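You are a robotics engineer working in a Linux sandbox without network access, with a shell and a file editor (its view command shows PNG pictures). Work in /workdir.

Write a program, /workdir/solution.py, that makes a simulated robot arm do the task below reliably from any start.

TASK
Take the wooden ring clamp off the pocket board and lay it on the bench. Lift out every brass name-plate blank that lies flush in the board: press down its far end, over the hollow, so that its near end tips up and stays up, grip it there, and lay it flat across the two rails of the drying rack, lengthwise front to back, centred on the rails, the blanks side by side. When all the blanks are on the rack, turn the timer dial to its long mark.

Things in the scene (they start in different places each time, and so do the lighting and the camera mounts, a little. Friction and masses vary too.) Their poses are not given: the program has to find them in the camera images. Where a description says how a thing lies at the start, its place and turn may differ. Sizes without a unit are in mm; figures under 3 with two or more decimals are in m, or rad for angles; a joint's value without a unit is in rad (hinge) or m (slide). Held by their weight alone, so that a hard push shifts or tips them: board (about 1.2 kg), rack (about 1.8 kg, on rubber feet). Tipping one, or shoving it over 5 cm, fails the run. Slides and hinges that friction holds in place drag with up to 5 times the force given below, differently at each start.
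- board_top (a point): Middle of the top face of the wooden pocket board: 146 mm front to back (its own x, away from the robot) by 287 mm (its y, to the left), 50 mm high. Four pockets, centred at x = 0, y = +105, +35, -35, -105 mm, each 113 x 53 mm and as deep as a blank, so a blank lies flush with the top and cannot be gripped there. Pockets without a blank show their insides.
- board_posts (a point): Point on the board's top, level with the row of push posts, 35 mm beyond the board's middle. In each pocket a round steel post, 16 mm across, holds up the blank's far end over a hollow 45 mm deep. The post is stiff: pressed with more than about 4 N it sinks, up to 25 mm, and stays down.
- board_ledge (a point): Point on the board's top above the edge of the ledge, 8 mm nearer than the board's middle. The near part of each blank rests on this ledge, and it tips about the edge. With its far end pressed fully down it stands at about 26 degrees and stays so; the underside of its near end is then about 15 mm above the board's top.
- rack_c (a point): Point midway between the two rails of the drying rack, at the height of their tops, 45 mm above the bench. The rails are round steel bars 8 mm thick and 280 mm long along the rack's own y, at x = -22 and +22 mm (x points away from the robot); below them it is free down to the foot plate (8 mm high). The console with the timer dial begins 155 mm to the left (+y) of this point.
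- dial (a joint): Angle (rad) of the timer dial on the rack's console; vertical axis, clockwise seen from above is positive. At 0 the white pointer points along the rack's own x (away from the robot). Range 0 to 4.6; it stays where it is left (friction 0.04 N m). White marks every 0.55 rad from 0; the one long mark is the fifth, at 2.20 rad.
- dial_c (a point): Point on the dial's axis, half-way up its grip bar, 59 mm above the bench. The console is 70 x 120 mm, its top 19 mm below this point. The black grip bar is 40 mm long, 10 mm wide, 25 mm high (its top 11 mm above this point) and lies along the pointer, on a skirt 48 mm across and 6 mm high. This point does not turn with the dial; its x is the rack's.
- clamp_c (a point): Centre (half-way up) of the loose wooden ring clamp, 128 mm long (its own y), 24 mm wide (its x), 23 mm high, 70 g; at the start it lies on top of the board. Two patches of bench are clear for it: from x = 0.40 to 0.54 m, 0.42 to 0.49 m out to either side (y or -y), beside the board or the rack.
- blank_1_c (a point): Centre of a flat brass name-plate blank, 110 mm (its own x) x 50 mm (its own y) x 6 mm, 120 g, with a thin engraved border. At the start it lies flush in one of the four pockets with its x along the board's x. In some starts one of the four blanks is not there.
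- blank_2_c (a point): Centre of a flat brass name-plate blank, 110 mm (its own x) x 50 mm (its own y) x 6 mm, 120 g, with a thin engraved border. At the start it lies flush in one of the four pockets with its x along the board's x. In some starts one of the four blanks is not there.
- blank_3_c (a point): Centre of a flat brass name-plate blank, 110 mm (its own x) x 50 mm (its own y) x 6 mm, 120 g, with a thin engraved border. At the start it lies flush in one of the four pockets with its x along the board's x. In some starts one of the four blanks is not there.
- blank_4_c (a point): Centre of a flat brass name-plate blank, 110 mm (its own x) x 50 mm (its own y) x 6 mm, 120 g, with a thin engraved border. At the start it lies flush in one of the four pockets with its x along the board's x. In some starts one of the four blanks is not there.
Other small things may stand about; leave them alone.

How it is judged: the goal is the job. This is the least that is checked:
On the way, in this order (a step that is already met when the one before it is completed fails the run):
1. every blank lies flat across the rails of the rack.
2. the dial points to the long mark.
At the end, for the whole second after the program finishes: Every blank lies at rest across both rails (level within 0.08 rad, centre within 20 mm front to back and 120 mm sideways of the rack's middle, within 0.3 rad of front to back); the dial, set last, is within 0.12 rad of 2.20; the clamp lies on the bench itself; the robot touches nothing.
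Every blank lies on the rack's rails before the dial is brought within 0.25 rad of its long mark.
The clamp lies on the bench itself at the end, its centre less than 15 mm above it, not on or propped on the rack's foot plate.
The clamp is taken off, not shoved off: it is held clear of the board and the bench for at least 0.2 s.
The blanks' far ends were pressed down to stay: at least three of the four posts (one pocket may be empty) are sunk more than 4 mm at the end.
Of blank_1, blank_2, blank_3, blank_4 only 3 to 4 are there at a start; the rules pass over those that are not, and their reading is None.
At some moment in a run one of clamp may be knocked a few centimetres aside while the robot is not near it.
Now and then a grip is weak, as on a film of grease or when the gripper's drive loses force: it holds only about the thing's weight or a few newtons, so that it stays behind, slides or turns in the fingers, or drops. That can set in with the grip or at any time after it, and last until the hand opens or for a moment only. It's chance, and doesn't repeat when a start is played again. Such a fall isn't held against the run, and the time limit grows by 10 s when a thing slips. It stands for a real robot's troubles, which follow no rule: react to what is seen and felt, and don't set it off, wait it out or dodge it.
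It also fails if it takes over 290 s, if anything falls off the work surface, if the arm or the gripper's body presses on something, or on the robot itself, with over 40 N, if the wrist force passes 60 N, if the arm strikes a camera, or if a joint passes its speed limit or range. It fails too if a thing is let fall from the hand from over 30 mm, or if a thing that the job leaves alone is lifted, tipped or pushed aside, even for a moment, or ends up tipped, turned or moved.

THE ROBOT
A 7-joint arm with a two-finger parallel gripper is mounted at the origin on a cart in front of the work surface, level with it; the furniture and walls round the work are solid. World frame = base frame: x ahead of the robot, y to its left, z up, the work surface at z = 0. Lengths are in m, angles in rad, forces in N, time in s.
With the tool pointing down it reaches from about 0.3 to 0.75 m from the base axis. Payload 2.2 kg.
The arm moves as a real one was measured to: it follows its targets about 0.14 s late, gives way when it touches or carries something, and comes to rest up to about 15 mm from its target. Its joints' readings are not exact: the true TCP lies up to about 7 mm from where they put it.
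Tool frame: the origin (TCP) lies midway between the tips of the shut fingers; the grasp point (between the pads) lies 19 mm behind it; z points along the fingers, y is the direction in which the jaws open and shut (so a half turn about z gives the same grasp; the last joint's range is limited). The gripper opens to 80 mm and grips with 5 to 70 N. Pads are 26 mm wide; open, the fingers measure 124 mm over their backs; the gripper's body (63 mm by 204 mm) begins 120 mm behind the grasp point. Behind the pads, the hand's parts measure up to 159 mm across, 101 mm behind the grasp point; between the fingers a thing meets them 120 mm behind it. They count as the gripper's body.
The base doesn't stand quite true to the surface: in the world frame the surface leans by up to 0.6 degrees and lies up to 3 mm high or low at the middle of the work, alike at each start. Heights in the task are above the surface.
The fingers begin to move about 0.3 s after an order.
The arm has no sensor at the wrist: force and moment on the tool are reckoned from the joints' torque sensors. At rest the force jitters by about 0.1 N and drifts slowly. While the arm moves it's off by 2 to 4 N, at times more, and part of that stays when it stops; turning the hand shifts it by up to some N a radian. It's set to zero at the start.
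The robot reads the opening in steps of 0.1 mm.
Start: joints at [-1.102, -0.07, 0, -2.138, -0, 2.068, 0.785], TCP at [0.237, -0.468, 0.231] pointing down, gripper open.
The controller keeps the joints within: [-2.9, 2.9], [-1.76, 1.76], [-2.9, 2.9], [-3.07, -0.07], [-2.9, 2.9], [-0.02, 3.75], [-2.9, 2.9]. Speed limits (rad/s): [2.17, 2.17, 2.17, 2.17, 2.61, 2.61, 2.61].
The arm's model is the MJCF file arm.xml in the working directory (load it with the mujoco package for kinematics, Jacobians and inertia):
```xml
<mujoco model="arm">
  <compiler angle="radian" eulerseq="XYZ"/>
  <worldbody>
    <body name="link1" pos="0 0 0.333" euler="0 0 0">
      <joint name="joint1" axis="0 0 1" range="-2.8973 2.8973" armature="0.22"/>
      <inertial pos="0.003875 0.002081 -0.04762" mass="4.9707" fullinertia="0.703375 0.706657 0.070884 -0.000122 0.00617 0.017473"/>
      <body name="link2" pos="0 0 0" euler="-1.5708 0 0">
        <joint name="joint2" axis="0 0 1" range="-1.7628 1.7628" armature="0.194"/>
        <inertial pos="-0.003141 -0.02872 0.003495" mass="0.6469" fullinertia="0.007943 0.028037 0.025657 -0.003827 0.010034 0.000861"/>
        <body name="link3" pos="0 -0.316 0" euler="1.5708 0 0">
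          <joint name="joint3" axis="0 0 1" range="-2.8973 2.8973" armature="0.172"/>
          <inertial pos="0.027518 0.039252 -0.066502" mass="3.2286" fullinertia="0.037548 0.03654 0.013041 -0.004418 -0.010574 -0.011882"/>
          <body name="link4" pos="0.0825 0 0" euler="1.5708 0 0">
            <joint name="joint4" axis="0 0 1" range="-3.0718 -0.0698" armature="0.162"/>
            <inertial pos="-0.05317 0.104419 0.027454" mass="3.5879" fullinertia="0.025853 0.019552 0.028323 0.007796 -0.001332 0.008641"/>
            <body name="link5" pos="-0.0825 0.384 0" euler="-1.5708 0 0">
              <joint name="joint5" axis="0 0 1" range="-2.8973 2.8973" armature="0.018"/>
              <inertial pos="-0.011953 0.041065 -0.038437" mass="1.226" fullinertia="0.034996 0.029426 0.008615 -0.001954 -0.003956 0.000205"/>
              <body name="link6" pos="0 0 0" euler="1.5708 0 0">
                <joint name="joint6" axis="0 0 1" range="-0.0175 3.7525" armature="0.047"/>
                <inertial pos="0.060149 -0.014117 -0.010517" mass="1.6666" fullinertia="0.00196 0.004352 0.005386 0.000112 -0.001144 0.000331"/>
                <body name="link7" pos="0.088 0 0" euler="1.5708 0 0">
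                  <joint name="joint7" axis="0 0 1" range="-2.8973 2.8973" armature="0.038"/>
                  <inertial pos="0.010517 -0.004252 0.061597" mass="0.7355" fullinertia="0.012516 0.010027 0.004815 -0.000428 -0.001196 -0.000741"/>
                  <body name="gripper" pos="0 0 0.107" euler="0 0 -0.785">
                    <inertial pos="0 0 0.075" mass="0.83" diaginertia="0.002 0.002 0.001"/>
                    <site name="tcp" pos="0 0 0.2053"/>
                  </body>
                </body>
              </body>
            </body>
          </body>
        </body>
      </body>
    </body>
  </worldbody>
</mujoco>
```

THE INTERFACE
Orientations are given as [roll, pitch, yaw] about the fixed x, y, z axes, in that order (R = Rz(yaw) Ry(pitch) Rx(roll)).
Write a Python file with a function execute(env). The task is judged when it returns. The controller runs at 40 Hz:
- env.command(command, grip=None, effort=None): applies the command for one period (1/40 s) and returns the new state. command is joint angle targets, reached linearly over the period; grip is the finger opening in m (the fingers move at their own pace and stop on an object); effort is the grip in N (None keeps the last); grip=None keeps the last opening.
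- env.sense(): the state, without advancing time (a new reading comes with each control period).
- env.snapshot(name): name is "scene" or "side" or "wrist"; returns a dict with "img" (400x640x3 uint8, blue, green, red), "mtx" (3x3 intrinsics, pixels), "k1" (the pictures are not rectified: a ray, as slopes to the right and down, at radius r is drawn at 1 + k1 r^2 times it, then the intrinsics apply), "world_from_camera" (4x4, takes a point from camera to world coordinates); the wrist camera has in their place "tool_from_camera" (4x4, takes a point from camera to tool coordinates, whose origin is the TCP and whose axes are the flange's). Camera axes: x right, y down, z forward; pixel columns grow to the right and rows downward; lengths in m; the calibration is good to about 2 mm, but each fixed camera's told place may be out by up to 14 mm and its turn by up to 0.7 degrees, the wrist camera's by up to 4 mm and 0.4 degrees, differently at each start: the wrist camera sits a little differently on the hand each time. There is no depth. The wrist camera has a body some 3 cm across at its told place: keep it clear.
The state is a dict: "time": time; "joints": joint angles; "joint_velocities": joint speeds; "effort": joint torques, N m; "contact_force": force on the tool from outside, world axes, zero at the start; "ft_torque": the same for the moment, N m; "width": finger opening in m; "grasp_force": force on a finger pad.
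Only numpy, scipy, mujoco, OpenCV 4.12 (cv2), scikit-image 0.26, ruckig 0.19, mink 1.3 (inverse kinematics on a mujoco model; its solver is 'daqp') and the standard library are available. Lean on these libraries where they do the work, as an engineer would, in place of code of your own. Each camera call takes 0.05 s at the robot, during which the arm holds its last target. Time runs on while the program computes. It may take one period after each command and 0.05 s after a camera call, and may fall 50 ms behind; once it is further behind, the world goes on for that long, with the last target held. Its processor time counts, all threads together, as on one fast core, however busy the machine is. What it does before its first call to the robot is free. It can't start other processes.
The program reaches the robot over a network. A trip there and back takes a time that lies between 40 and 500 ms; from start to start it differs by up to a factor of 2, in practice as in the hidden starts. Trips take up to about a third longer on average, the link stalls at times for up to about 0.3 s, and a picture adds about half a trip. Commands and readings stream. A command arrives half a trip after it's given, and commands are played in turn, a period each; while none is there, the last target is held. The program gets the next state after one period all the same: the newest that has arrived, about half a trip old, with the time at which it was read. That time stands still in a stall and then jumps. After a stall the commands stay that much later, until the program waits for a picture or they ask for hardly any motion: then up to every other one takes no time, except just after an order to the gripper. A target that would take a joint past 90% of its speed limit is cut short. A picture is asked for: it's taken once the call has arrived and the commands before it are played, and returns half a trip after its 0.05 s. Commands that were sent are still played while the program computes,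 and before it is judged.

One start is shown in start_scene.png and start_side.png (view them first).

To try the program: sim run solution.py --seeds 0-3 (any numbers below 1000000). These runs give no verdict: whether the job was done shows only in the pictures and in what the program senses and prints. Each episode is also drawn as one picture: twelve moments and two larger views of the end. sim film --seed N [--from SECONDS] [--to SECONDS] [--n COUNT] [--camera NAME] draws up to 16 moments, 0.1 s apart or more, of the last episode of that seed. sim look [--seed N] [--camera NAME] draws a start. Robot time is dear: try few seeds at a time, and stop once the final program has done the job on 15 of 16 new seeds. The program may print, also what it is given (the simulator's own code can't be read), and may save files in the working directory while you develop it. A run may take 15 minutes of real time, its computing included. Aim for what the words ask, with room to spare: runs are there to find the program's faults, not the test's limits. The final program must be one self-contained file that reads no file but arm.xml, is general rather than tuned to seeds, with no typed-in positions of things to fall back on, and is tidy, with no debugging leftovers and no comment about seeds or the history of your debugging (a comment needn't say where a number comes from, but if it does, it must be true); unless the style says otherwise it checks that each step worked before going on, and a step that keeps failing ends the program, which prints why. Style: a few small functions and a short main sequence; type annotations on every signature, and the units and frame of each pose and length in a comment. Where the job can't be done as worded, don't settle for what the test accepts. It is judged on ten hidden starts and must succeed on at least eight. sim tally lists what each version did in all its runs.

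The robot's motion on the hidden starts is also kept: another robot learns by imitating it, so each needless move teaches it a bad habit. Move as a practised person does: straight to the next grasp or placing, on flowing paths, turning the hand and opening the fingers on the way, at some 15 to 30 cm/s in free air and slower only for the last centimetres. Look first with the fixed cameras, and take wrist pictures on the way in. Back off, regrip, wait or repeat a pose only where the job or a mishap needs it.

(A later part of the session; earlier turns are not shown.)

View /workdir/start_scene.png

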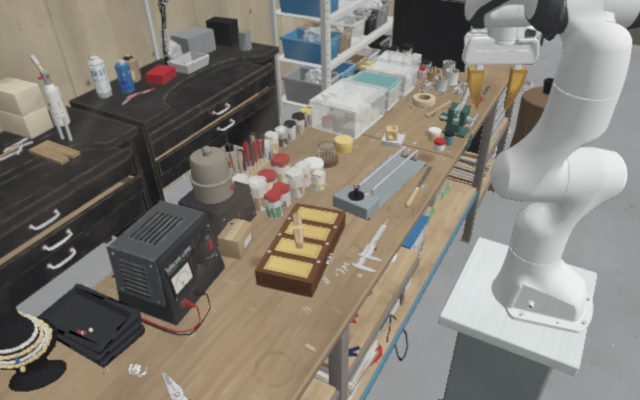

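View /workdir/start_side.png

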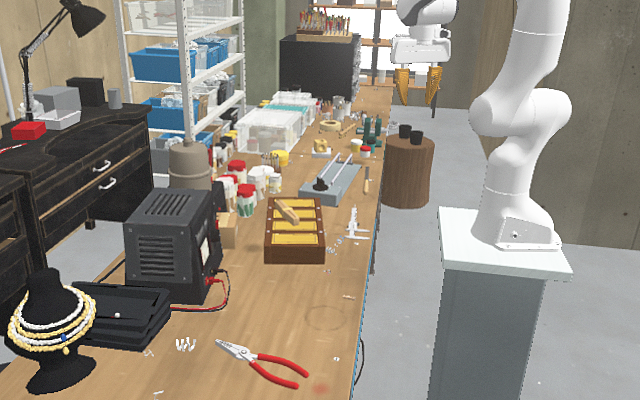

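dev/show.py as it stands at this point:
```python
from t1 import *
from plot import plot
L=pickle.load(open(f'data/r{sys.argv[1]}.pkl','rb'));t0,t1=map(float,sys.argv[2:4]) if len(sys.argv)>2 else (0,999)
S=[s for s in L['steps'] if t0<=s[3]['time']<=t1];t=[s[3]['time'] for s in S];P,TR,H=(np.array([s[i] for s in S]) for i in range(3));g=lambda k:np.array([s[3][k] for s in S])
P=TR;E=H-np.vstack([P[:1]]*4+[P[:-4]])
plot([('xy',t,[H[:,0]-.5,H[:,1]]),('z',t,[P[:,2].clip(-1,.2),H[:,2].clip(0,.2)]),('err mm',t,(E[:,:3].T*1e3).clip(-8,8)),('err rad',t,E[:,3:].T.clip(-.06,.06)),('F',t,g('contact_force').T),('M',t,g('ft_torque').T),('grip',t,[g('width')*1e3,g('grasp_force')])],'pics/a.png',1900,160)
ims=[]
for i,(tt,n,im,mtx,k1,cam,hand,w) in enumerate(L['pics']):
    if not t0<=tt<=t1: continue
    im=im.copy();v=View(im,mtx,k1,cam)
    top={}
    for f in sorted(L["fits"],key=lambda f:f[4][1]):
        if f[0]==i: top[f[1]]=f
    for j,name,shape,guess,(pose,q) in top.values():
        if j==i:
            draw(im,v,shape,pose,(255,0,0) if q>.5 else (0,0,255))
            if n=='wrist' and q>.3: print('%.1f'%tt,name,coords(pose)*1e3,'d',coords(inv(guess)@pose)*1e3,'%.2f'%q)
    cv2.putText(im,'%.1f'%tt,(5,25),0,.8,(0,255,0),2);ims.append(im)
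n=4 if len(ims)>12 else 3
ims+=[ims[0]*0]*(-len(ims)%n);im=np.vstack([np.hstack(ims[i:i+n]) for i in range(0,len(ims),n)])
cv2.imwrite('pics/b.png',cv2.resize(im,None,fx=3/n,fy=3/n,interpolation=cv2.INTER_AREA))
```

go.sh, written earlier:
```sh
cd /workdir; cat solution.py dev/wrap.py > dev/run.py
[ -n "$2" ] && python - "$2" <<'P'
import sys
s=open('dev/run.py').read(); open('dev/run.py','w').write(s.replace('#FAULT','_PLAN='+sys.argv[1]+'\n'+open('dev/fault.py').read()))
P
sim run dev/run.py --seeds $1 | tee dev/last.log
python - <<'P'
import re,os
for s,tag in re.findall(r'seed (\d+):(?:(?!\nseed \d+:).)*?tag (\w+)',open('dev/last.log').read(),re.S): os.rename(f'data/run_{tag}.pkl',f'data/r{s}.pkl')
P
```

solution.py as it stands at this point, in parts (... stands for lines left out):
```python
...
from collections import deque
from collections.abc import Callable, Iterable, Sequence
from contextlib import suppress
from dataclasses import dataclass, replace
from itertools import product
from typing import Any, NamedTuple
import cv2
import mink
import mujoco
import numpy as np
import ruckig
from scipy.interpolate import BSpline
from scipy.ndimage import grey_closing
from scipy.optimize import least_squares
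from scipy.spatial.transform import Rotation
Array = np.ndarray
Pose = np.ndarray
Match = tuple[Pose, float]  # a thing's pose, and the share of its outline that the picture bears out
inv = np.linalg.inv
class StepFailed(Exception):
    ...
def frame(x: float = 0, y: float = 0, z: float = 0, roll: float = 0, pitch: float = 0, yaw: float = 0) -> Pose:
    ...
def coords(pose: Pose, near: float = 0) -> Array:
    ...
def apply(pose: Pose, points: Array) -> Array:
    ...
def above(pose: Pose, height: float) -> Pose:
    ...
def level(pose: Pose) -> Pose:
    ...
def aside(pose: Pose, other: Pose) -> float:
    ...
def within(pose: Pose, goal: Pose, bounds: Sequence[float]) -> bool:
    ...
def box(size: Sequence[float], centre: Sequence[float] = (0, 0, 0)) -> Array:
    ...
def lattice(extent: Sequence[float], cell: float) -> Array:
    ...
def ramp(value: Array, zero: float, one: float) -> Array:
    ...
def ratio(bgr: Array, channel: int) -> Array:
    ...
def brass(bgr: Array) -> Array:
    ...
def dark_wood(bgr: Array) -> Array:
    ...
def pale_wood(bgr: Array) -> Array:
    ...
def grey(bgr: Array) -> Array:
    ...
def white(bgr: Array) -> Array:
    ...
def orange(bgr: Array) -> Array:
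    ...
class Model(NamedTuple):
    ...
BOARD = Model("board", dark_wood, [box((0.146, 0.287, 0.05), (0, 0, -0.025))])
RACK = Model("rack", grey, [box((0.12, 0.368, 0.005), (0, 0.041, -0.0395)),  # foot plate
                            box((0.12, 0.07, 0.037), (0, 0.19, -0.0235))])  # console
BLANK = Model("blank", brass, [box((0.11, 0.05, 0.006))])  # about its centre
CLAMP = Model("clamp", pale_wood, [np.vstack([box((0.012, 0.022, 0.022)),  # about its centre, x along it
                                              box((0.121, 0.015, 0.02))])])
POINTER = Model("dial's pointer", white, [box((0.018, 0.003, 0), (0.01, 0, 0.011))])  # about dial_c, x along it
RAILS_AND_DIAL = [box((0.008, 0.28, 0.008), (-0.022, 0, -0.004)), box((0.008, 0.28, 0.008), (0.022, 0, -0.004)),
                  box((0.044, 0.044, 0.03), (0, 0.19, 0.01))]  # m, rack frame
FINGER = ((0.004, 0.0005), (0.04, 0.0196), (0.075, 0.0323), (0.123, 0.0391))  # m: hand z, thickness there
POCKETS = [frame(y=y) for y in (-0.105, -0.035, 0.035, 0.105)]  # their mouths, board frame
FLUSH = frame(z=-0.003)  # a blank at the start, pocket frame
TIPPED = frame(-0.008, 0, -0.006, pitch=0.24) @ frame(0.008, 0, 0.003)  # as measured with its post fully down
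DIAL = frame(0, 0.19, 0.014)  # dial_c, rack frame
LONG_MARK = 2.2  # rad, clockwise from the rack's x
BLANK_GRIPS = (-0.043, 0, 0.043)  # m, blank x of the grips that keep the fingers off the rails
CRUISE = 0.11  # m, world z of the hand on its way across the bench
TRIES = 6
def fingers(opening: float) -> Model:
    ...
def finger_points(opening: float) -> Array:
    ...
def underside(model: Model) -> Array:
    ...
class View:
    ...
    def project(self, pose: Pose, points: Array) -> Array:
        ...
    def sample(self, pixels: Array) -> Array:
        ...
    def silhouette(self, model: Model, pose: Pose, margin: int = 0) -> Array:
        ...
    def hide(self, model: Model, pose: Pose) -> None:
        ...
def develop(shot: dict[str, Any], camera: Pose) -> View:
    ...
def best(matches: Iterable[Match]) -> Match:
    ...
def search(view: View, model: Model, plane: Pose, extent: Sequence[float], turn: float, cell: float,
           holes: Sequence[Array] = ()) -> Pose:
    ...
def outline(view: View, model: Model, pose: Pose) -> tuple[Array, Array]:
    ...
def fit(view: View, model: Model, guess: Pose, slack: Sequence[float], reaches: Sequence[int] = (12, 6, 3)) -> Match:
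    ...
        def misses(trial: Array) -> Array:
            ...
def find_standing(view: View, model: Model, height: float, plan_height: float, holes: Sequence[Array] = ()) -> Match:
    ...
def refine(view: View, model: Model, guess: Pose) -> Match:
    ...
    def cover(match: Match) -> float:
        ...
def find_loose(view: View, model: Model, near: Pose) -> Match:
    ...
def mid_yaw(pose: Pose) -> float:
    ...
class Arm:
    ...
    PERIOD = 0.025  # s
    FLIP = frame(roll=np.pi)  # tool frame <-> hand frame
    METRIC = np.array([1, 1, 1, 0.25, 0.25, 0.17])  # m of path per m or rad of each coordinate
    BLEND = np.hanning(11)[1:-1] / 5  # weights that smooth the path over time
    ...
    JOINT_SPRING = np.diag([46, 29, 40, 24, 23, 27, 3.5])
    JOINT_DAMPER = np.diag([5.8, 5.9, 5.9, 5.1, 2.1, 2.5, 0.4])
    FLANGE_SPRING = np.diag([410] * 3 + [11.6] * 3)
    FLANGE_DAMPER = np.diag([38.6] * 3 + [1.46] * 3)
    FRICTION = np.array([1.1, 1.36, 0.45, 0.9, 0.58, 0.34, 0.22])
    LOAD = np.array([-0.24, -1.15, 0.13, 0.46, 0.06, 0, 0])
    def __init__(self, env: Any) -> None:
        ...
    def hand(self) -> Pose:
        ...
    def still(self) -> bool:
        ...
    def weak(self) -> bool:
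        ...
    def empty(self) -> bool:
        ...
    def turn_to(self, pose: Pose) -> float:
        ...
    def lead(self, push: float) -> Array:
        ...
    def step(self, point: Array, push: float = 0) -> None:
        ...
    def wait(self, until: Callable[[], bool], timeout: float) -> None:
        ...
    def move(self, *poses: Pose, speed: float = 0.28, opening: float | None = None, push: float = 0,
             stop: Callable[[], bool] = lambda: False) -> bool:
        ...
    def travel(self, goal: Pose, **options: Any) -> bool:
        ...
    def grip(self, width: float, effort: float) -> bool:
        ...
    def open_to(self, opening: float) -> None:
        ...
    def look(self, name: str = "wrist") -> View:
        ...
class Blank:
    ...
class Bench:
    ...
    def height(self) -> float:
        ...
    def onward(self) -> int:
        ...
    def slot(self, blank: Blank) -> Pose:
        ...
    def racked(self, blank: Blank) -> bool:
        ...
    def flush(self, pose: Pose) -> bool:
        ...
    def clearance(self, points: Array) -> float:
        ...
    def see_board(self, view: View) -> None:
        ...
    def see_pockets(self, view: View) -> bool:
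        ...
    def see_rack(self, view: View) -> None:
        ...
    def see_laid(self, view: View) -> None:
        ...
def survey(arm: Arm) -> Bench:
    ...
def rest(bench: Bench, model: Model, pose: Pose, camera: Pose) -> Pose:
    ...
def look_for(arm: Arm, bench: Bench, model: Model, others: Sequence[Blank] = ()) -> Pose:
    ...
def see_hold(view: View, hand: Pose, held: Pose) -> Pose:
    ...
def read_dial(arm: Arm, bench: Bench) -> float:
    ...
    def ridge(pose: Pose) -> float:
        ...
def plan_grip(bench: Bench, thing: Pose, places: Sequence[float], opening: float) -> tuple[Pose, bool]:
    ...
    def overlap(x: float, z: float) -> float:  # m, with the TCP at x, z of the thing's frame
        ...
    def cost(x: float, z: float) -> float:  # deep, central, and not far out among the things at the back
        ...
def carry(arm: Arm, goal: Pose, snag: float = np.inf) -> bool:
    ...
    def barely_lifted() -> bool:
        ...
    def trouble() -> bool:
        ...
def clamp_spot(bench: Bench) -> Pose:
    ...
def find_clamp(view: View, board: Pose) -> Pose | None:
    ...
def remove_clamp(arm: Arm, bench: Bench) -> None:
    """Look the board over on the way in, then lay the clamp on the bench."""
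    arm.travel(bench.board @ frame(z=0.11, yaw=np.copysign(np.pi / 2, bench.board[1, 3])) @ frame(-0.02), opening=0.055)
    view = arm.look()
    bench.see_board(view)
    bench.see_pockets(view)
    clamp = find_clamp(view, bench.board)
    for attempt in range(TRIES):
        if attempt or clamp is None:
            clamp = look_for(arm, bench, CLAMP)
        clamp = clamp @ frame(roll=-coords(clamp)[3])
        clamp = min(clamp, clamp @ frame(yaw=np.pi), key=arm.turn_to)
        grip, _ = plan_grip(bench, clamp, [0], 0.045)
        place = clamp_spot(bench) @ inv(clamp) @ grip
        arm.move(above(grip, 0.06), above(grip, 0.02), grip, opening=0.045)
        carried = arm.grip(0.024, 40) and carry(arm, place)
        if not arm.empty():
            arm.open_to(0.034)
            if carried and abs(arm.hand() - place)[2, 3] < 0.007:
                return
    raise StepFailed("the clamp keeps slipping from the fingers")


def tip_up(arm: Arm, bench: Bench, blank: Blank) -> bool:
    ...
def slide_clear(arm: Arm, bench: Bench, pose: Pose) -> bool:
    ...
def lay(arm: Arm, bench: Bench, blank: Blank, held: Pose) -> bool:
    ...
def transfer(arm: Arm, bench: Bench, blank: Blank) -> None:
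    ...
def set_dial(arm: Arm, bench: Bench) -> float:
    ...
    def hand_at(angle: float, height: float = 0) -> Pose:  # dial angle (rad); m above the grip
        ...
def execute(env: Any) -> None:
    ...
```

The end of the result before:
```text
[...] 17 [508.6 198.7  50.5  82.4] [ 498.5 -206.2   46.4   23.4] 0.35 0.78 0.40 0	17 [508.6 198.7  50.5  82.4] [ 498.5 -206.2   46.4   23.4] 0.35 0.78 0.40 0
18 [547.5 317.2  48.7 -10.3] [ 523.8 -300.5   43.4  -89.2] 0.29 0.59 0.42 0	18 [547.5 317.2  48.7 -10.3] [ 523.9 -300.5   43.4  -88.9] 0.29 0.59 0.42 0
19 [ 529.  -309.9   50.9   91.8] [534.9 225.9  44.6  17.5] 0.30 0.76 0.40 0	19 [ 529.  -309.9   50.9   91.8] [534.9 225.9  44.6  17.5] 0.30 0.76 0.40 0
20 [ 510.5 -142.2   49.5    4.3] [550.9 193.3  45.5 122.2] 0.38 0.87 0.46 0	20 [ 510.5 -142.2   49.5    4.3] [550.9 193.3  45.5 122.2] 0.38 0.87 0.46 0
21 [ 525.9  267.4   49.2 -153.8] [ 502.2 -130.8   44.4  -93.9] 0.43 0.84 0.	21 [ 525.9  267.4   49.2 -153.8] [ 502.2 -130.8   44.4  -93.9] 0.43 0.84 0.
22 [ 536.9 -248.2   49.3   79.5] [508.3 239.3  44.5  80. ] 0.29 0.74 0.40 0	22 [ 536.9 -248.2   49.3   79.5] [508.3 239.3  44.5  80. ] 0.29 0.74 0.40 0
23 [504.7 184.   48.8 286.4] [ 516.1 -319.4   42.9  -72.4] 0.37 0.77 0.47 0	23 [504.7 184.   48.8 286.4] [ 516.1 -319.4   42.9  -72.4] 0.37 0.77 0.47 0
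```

```bash
cd /workdir && awk 'length>120' solution.py; bash dev/go.sh 100-101; sim tally | tail -3
```

```text
seed 100: ran (74.51 s, 2.03 s of it while the program computed)
  peaks (forces smoothed over 0.04 s; joint_speed as a share of its limit): {'wrist_N': 13.91, 'joint_speed': 0.62}
  printed:
    0.5 survey (array([489.5, 297.7, -22.8]), array([ 513.7, -260.5,   97.6]))
    11 s: the clamp is not where it should be; looking for it
    12.4 look_for ('clamp', array([ 471.3, -476.2,   17.3,    0. ,    0. ,   -3. ]), np.float64(0.91))
    16.3 remove_clamp (4, array([ 471.8, -475.8,    8.7]))
    28.6 lay True [ 2.1  2.2  1.4 -4.8 -7.4  4. ]
    40.4 lay True [ 1.3  1.7  2.  -3.3  7.6  6.5]
    52.5 lay True [ 1.   2.   2.3 -3.5  9.8  4.4]
    64.8 lay True [ 0.4  1.3  2.7  3.2 10.4  1.7]
    67.7 read_dial (0.087, 0.91, array([483.2, 309.5, -21.4]), array([ 515.3, -261.8,   90.2]))
    73.0 read_dial (2.226, 0.84, array([483.2, 309.5, -21.4]), array([ 513. , -262.5,   91.9]))
    Done: 4 blanks on the rack, dial at 2.23 rad
    tag 8af18f8c
seed 101: ran (49.33 s, 1.45 s of it while the program computed)
  peaks (forces smoothed over 0.04 s; joint_speed as a share of its limit): {'wrist_N': 13.46, 'joint_speed': 0.56}
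  printed:
    0.6 survey (array([ 526.1, -180.2,   58. ]), array([531.9, 201.3, -19.6]))
    8.4 remove_clamp (3, array([ 471.2, -453.4,    7.9]))
    18.7 lay True [ 1.5  1.1  1.7 -4.3 12.5  2. ]
    29.4 lay True [ 0.5  0.7  1.6  0.6 12.6  2.5]
    39.9 lay True [0.1 0.9 0.4 0.5 6.6 2.9]
    43.1 read_dial (0.571, 0.84, array([ 522.4, -182.1,   49.1]), array([527.3, 189.7, -37.9]))
    47.8 read_dial (2.18, 0.85, array([ 522.4, -182.1,   49.1]), array([525.1, 189.3, -34. ]))
    Done: 3 blanks on the rack, dial at 2.18 rad
    tag e49fc0ac
seed 100 drawn, picture: /workdir/pics/film_56_100.png
seed 101 drawn, picture: /workdir/pics/film_56_101.png
2 run
version 18, dev/run.py: 1 runs, on seeds 100; peak wrist force 26 N, highest fall 10 mm, largest shift of a thing to be left alone 0 mm
version 19, dev/run.py: 2 runs, on seeds 100-101; peak wrist force 14 N, highest fall 0 mm, largest shift of a thing to be left alone 0 mm
The program as it stands hasn't run.
```

```bash
cd /workdir && python dev/show.py 100 4 18
```

View /workdir/pics/a.png

```text
4.8 dark_wood [486.7 308.1  50.2  -3.4  -1.3 -23.9] d [-3.  25.3  0.9 -3.4 -1.3 -1. ] 0.88
4.8 pale_wood [ 481.8  298.7   61.7   -0.9    3.5 1674.6] d [-0.9 -0.2  0.   0.   0.  -2.4] 0.75
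12.4 grey [ 513.4 -259.9   47.5   -1.9   -0.3   91.4] d [ -0.2 -14.4  -0.9  -1.9  -0.3  -6.2] 0.79
12.4 pale_wood [ 474.4 -476.4   10.8 -128.    88.3    0.3] d [ -1.   14.  -16.5 573.8  65.4  59.5] 0.91
```

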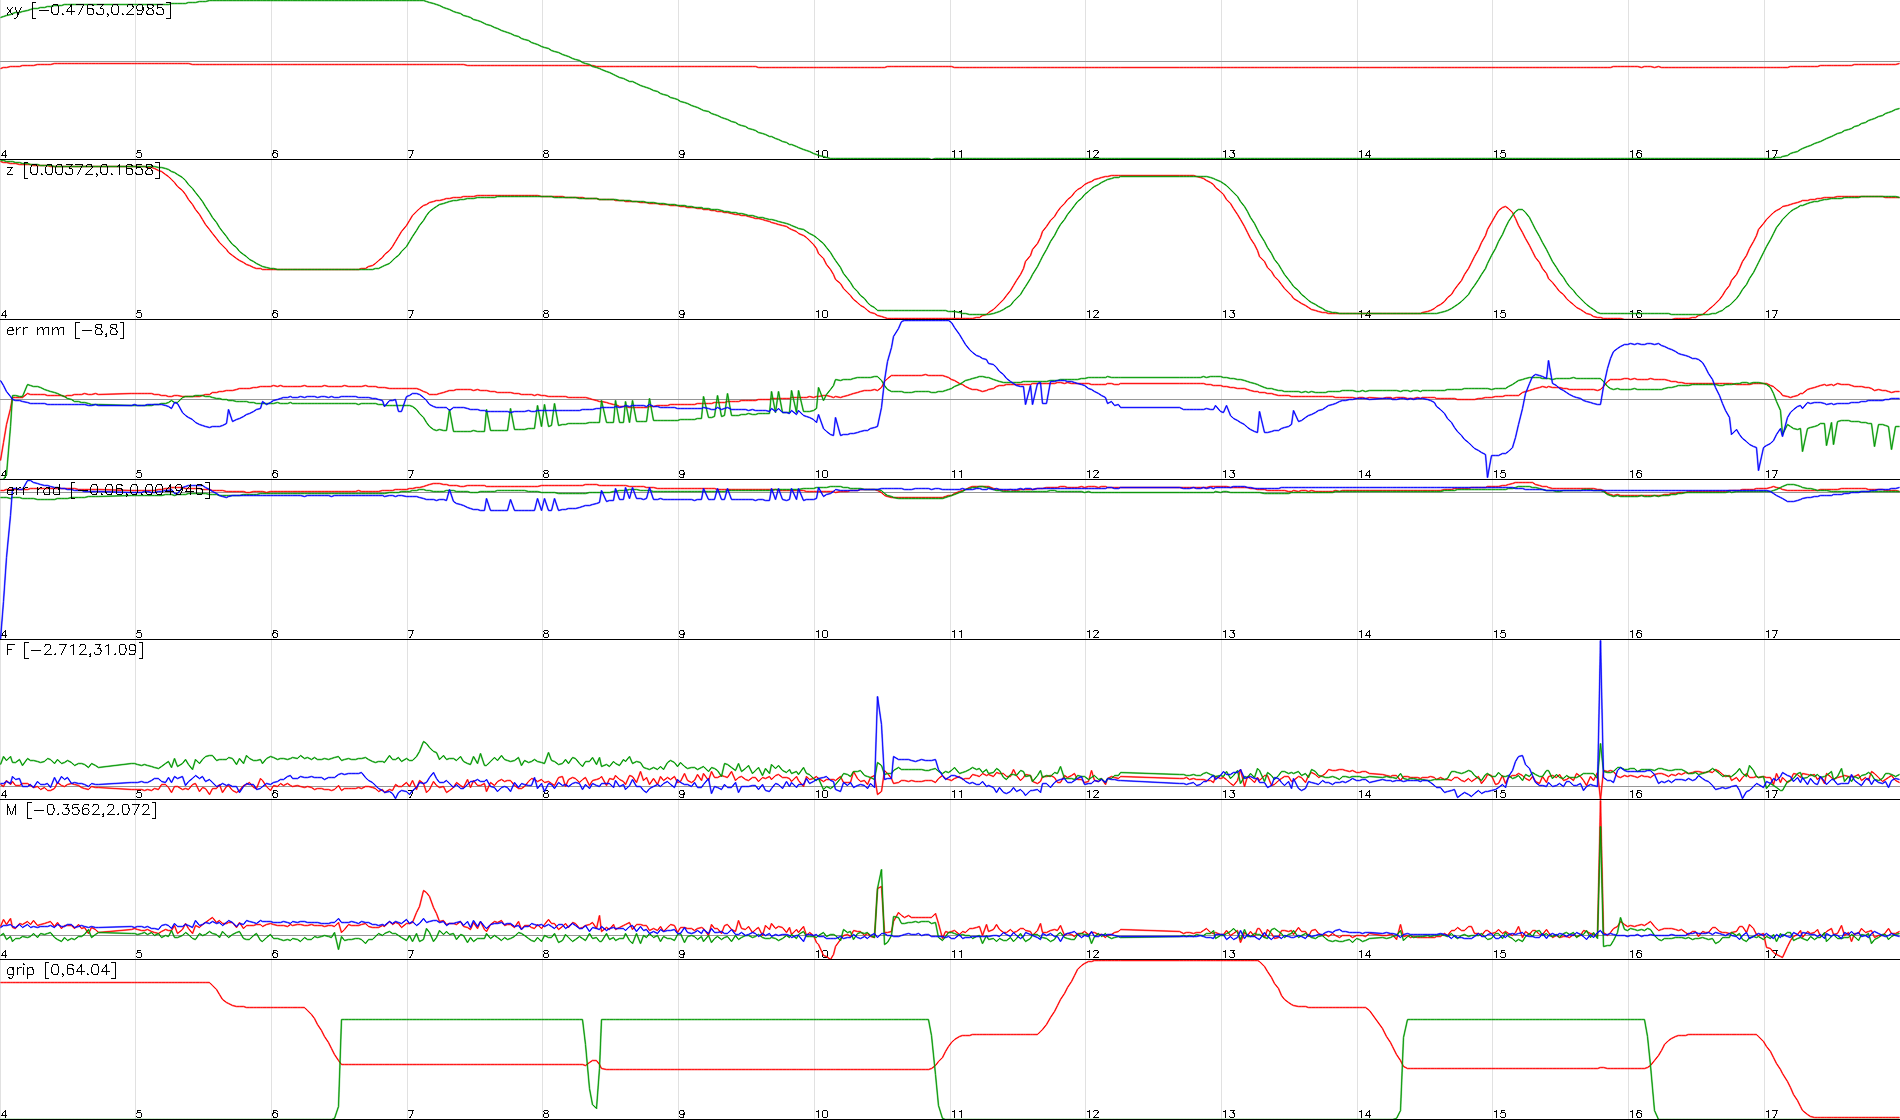

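```bash
cd /workdir && python - <<'P'
s=open('solution.py').read()
a='''            clamp = look_for(arm, bench, CLAMP)
'''
assert s.count(a)==1
s=s.replace(a,a+'''            if within(clamp, clamp_spot(bench), (0.02, 0.005, 0.01, 0.1, 0.1, 0.08)):
                return
''')
open('solution.py','w').write(s)
P
cat > dev/ends.py <<'P'
import sys,glob,cv2,os,numpy as np
rows=[]
for s in sys.argv[1:]:
    im=cv2.imread(max(glob.glob(f'pics/film_*_{s}.png'),key=os.path.getmtime))
    r=np.hstack([cv2.resize(im[450:675,900:],(600,450),interpolation=cv2.INTER_CUBIC),im[675:]]);cv2.putText(r,s,(10,60),0,1,(0,255,0),2);rows.append(r)
cv2.imwrite('pics/ends.png',np.vstack(rows))
P
sim run solution.py --seeds 200-203 | grep -v drawn; sim tally | tail -1; python dev/ends.py 200 201 202 203
```

View /workdir/pics/ends.png

```text
seed 200: ran (67.8 s, 1.68 s of it while the program computed)
  peaks (forces smoothed over 0.04 s; joint_speed as a share of its limit): {'wrist_N': 18.34, 'joint_speed': 0.68}
  printed:
    Done: 4 blanks on the rack, dial at 2.17 rad
seed 201: ran (71.05 s, 1.52 s of it while the program computed)
  peaks (forces smoothed over 0.04 s; joint_speed as a share of its limit): {'wrist_N': 14.6, 'joint_speed': 0.59}
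  printed:
    Done: 4 blanks on the rack, dial at 2.26 rad
seed 202: ran (56.59 s, 1.65 s of it while the program computed)
  peaks (forces smoothed over 0.04 s; joint_speed as a share of its limit): {'wrist_N': 16.86, 'joint_speed': 0.61}
  printed:
    27 s: the blank is not where it should be; looking for it
    Done: 3 blanks on the rack, dial at 2.17 rad
seed 203: ran (71.28 s, 1.99 s of it while the program computed)
  peaks (forces smoothed over 0.04 s; joint_speed as a share of its limit): {'wrist_N': 16.21, 'joint_speed': 0.65}
  printed:
    32 s: the blank is not where it should be; looking for it
    Done: 4 blanks on the rack, dial at 2.23 rad
4 run
version 20, solution.py as it stands: 4 runs, on seeds 200-203; peak wrist force 18 N, highest fall 0 mm, largest shift of a thing to be left alone 1 mm
```

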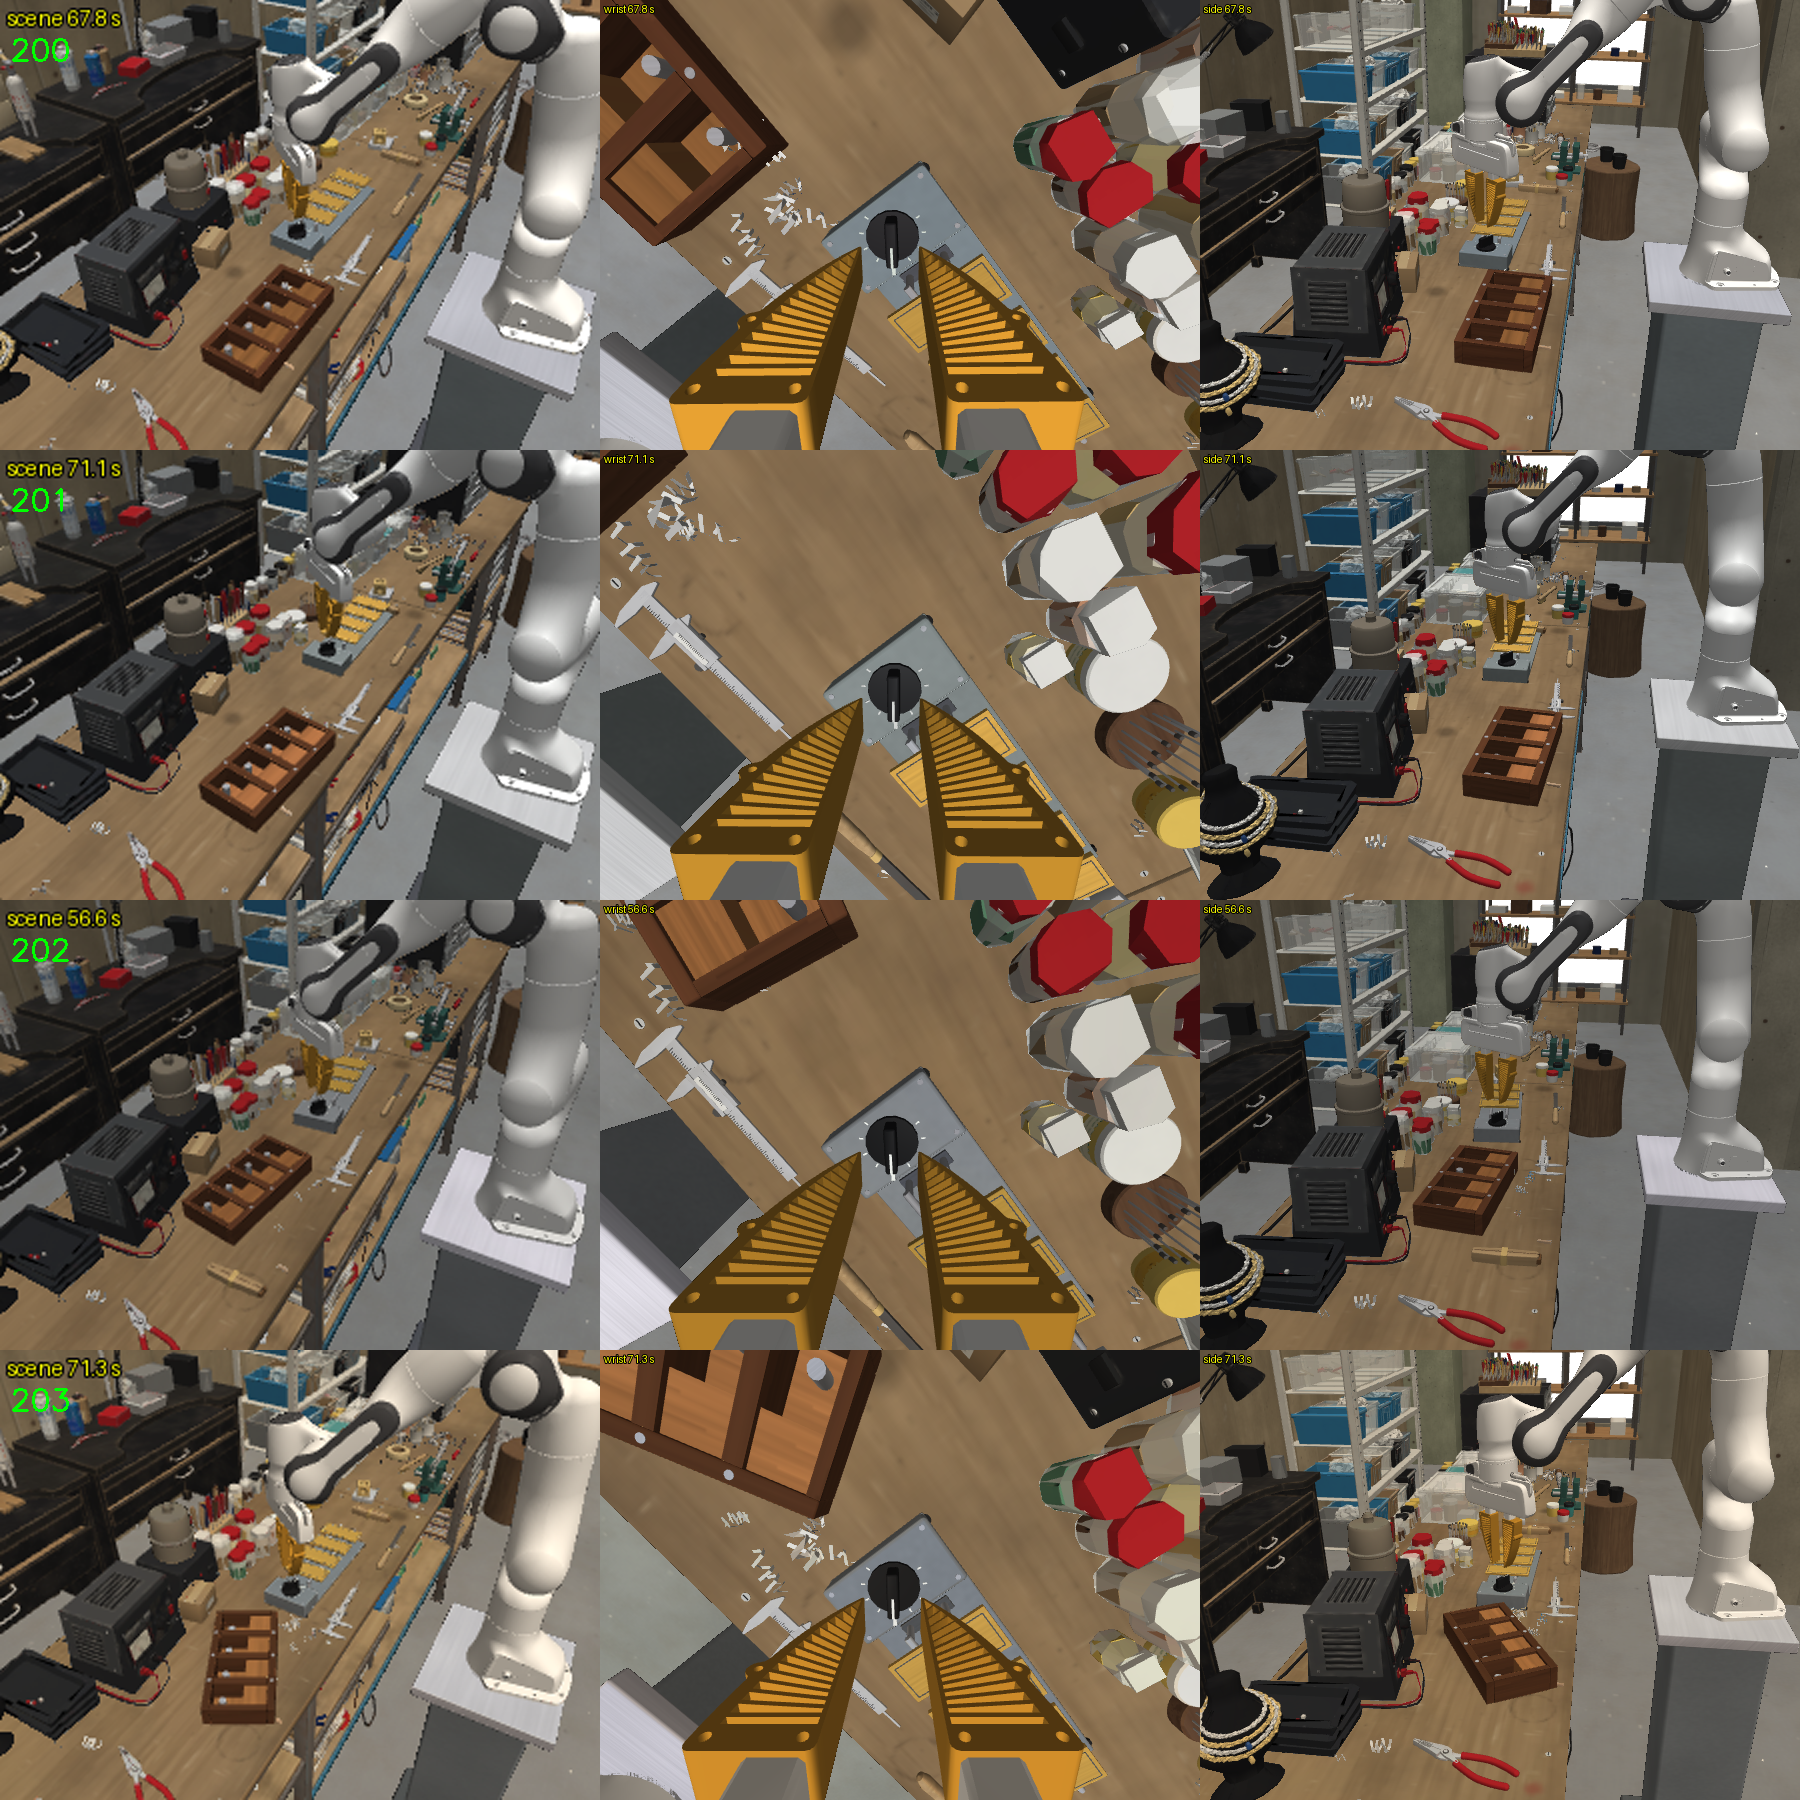

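```bash
cd /workdir && cp $(sim film --seed 201 --from 9.5 --to 13 --n 8 --camera wrist | awk '{print $2}') pics/c.png; sim run solution.py --seeds 204-207 | grep -v drawn; sim tally | tail -1; python dev/ends.py 204 205 206 207
```

View /workdir/pics/c.png

View /workdir/pics/ends.png

```text
seed 204: ran (52.93 s, 1.28 s of it while the program computed)
  peaks (forces smoothed over 0.04 s; joint_speed as a share of its limit): {'wrist_N': 11.74, 'joint_speed': 0.62}
  printed:
    Done: 3 blanks on the rack, dial at 2.21 rad
seed 205: ran (68.84 s, 2.04 s of it while the program computed)
  peaks (forces smoothed over 0.04 s; joint_speed as a share of its limit): {'wrist_N': 13.67, 'joint_speed': 0.66}
  printed:
    51 s: the blank is not where it should be; looking for it
    Done: 4 blanks on the rack, dial at 2.21 rad
seed 206: ran (65.89 s, 1.57 s of it while the program computed)
  peaks (forces smoothed over 0.04 s; joint_speed as a share of its limit): {'wrist_N': 15.09, 'joint_speed': 0.7}
  printed:
    Done: 4 blanks on the rack, dial at 2.17 rad
seed 207: ran (57.03 s, 1.32 s of it while the program computed)
  peaks (forces smoothed over 0.04 s; joint_speed as a share of its limit): {'wrist_N': 14.25, 'joint_speed': 0.63}
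  printed:
    Done: 3 blanks on the rack, dial at 2.21 rad
4 run
version 20, solution.py as it stands: 8 runs, on seeds 200-207; peak wrist force 18 N, highest fall 7 mm, largest shift of a thing to be left alone 1 mm
```

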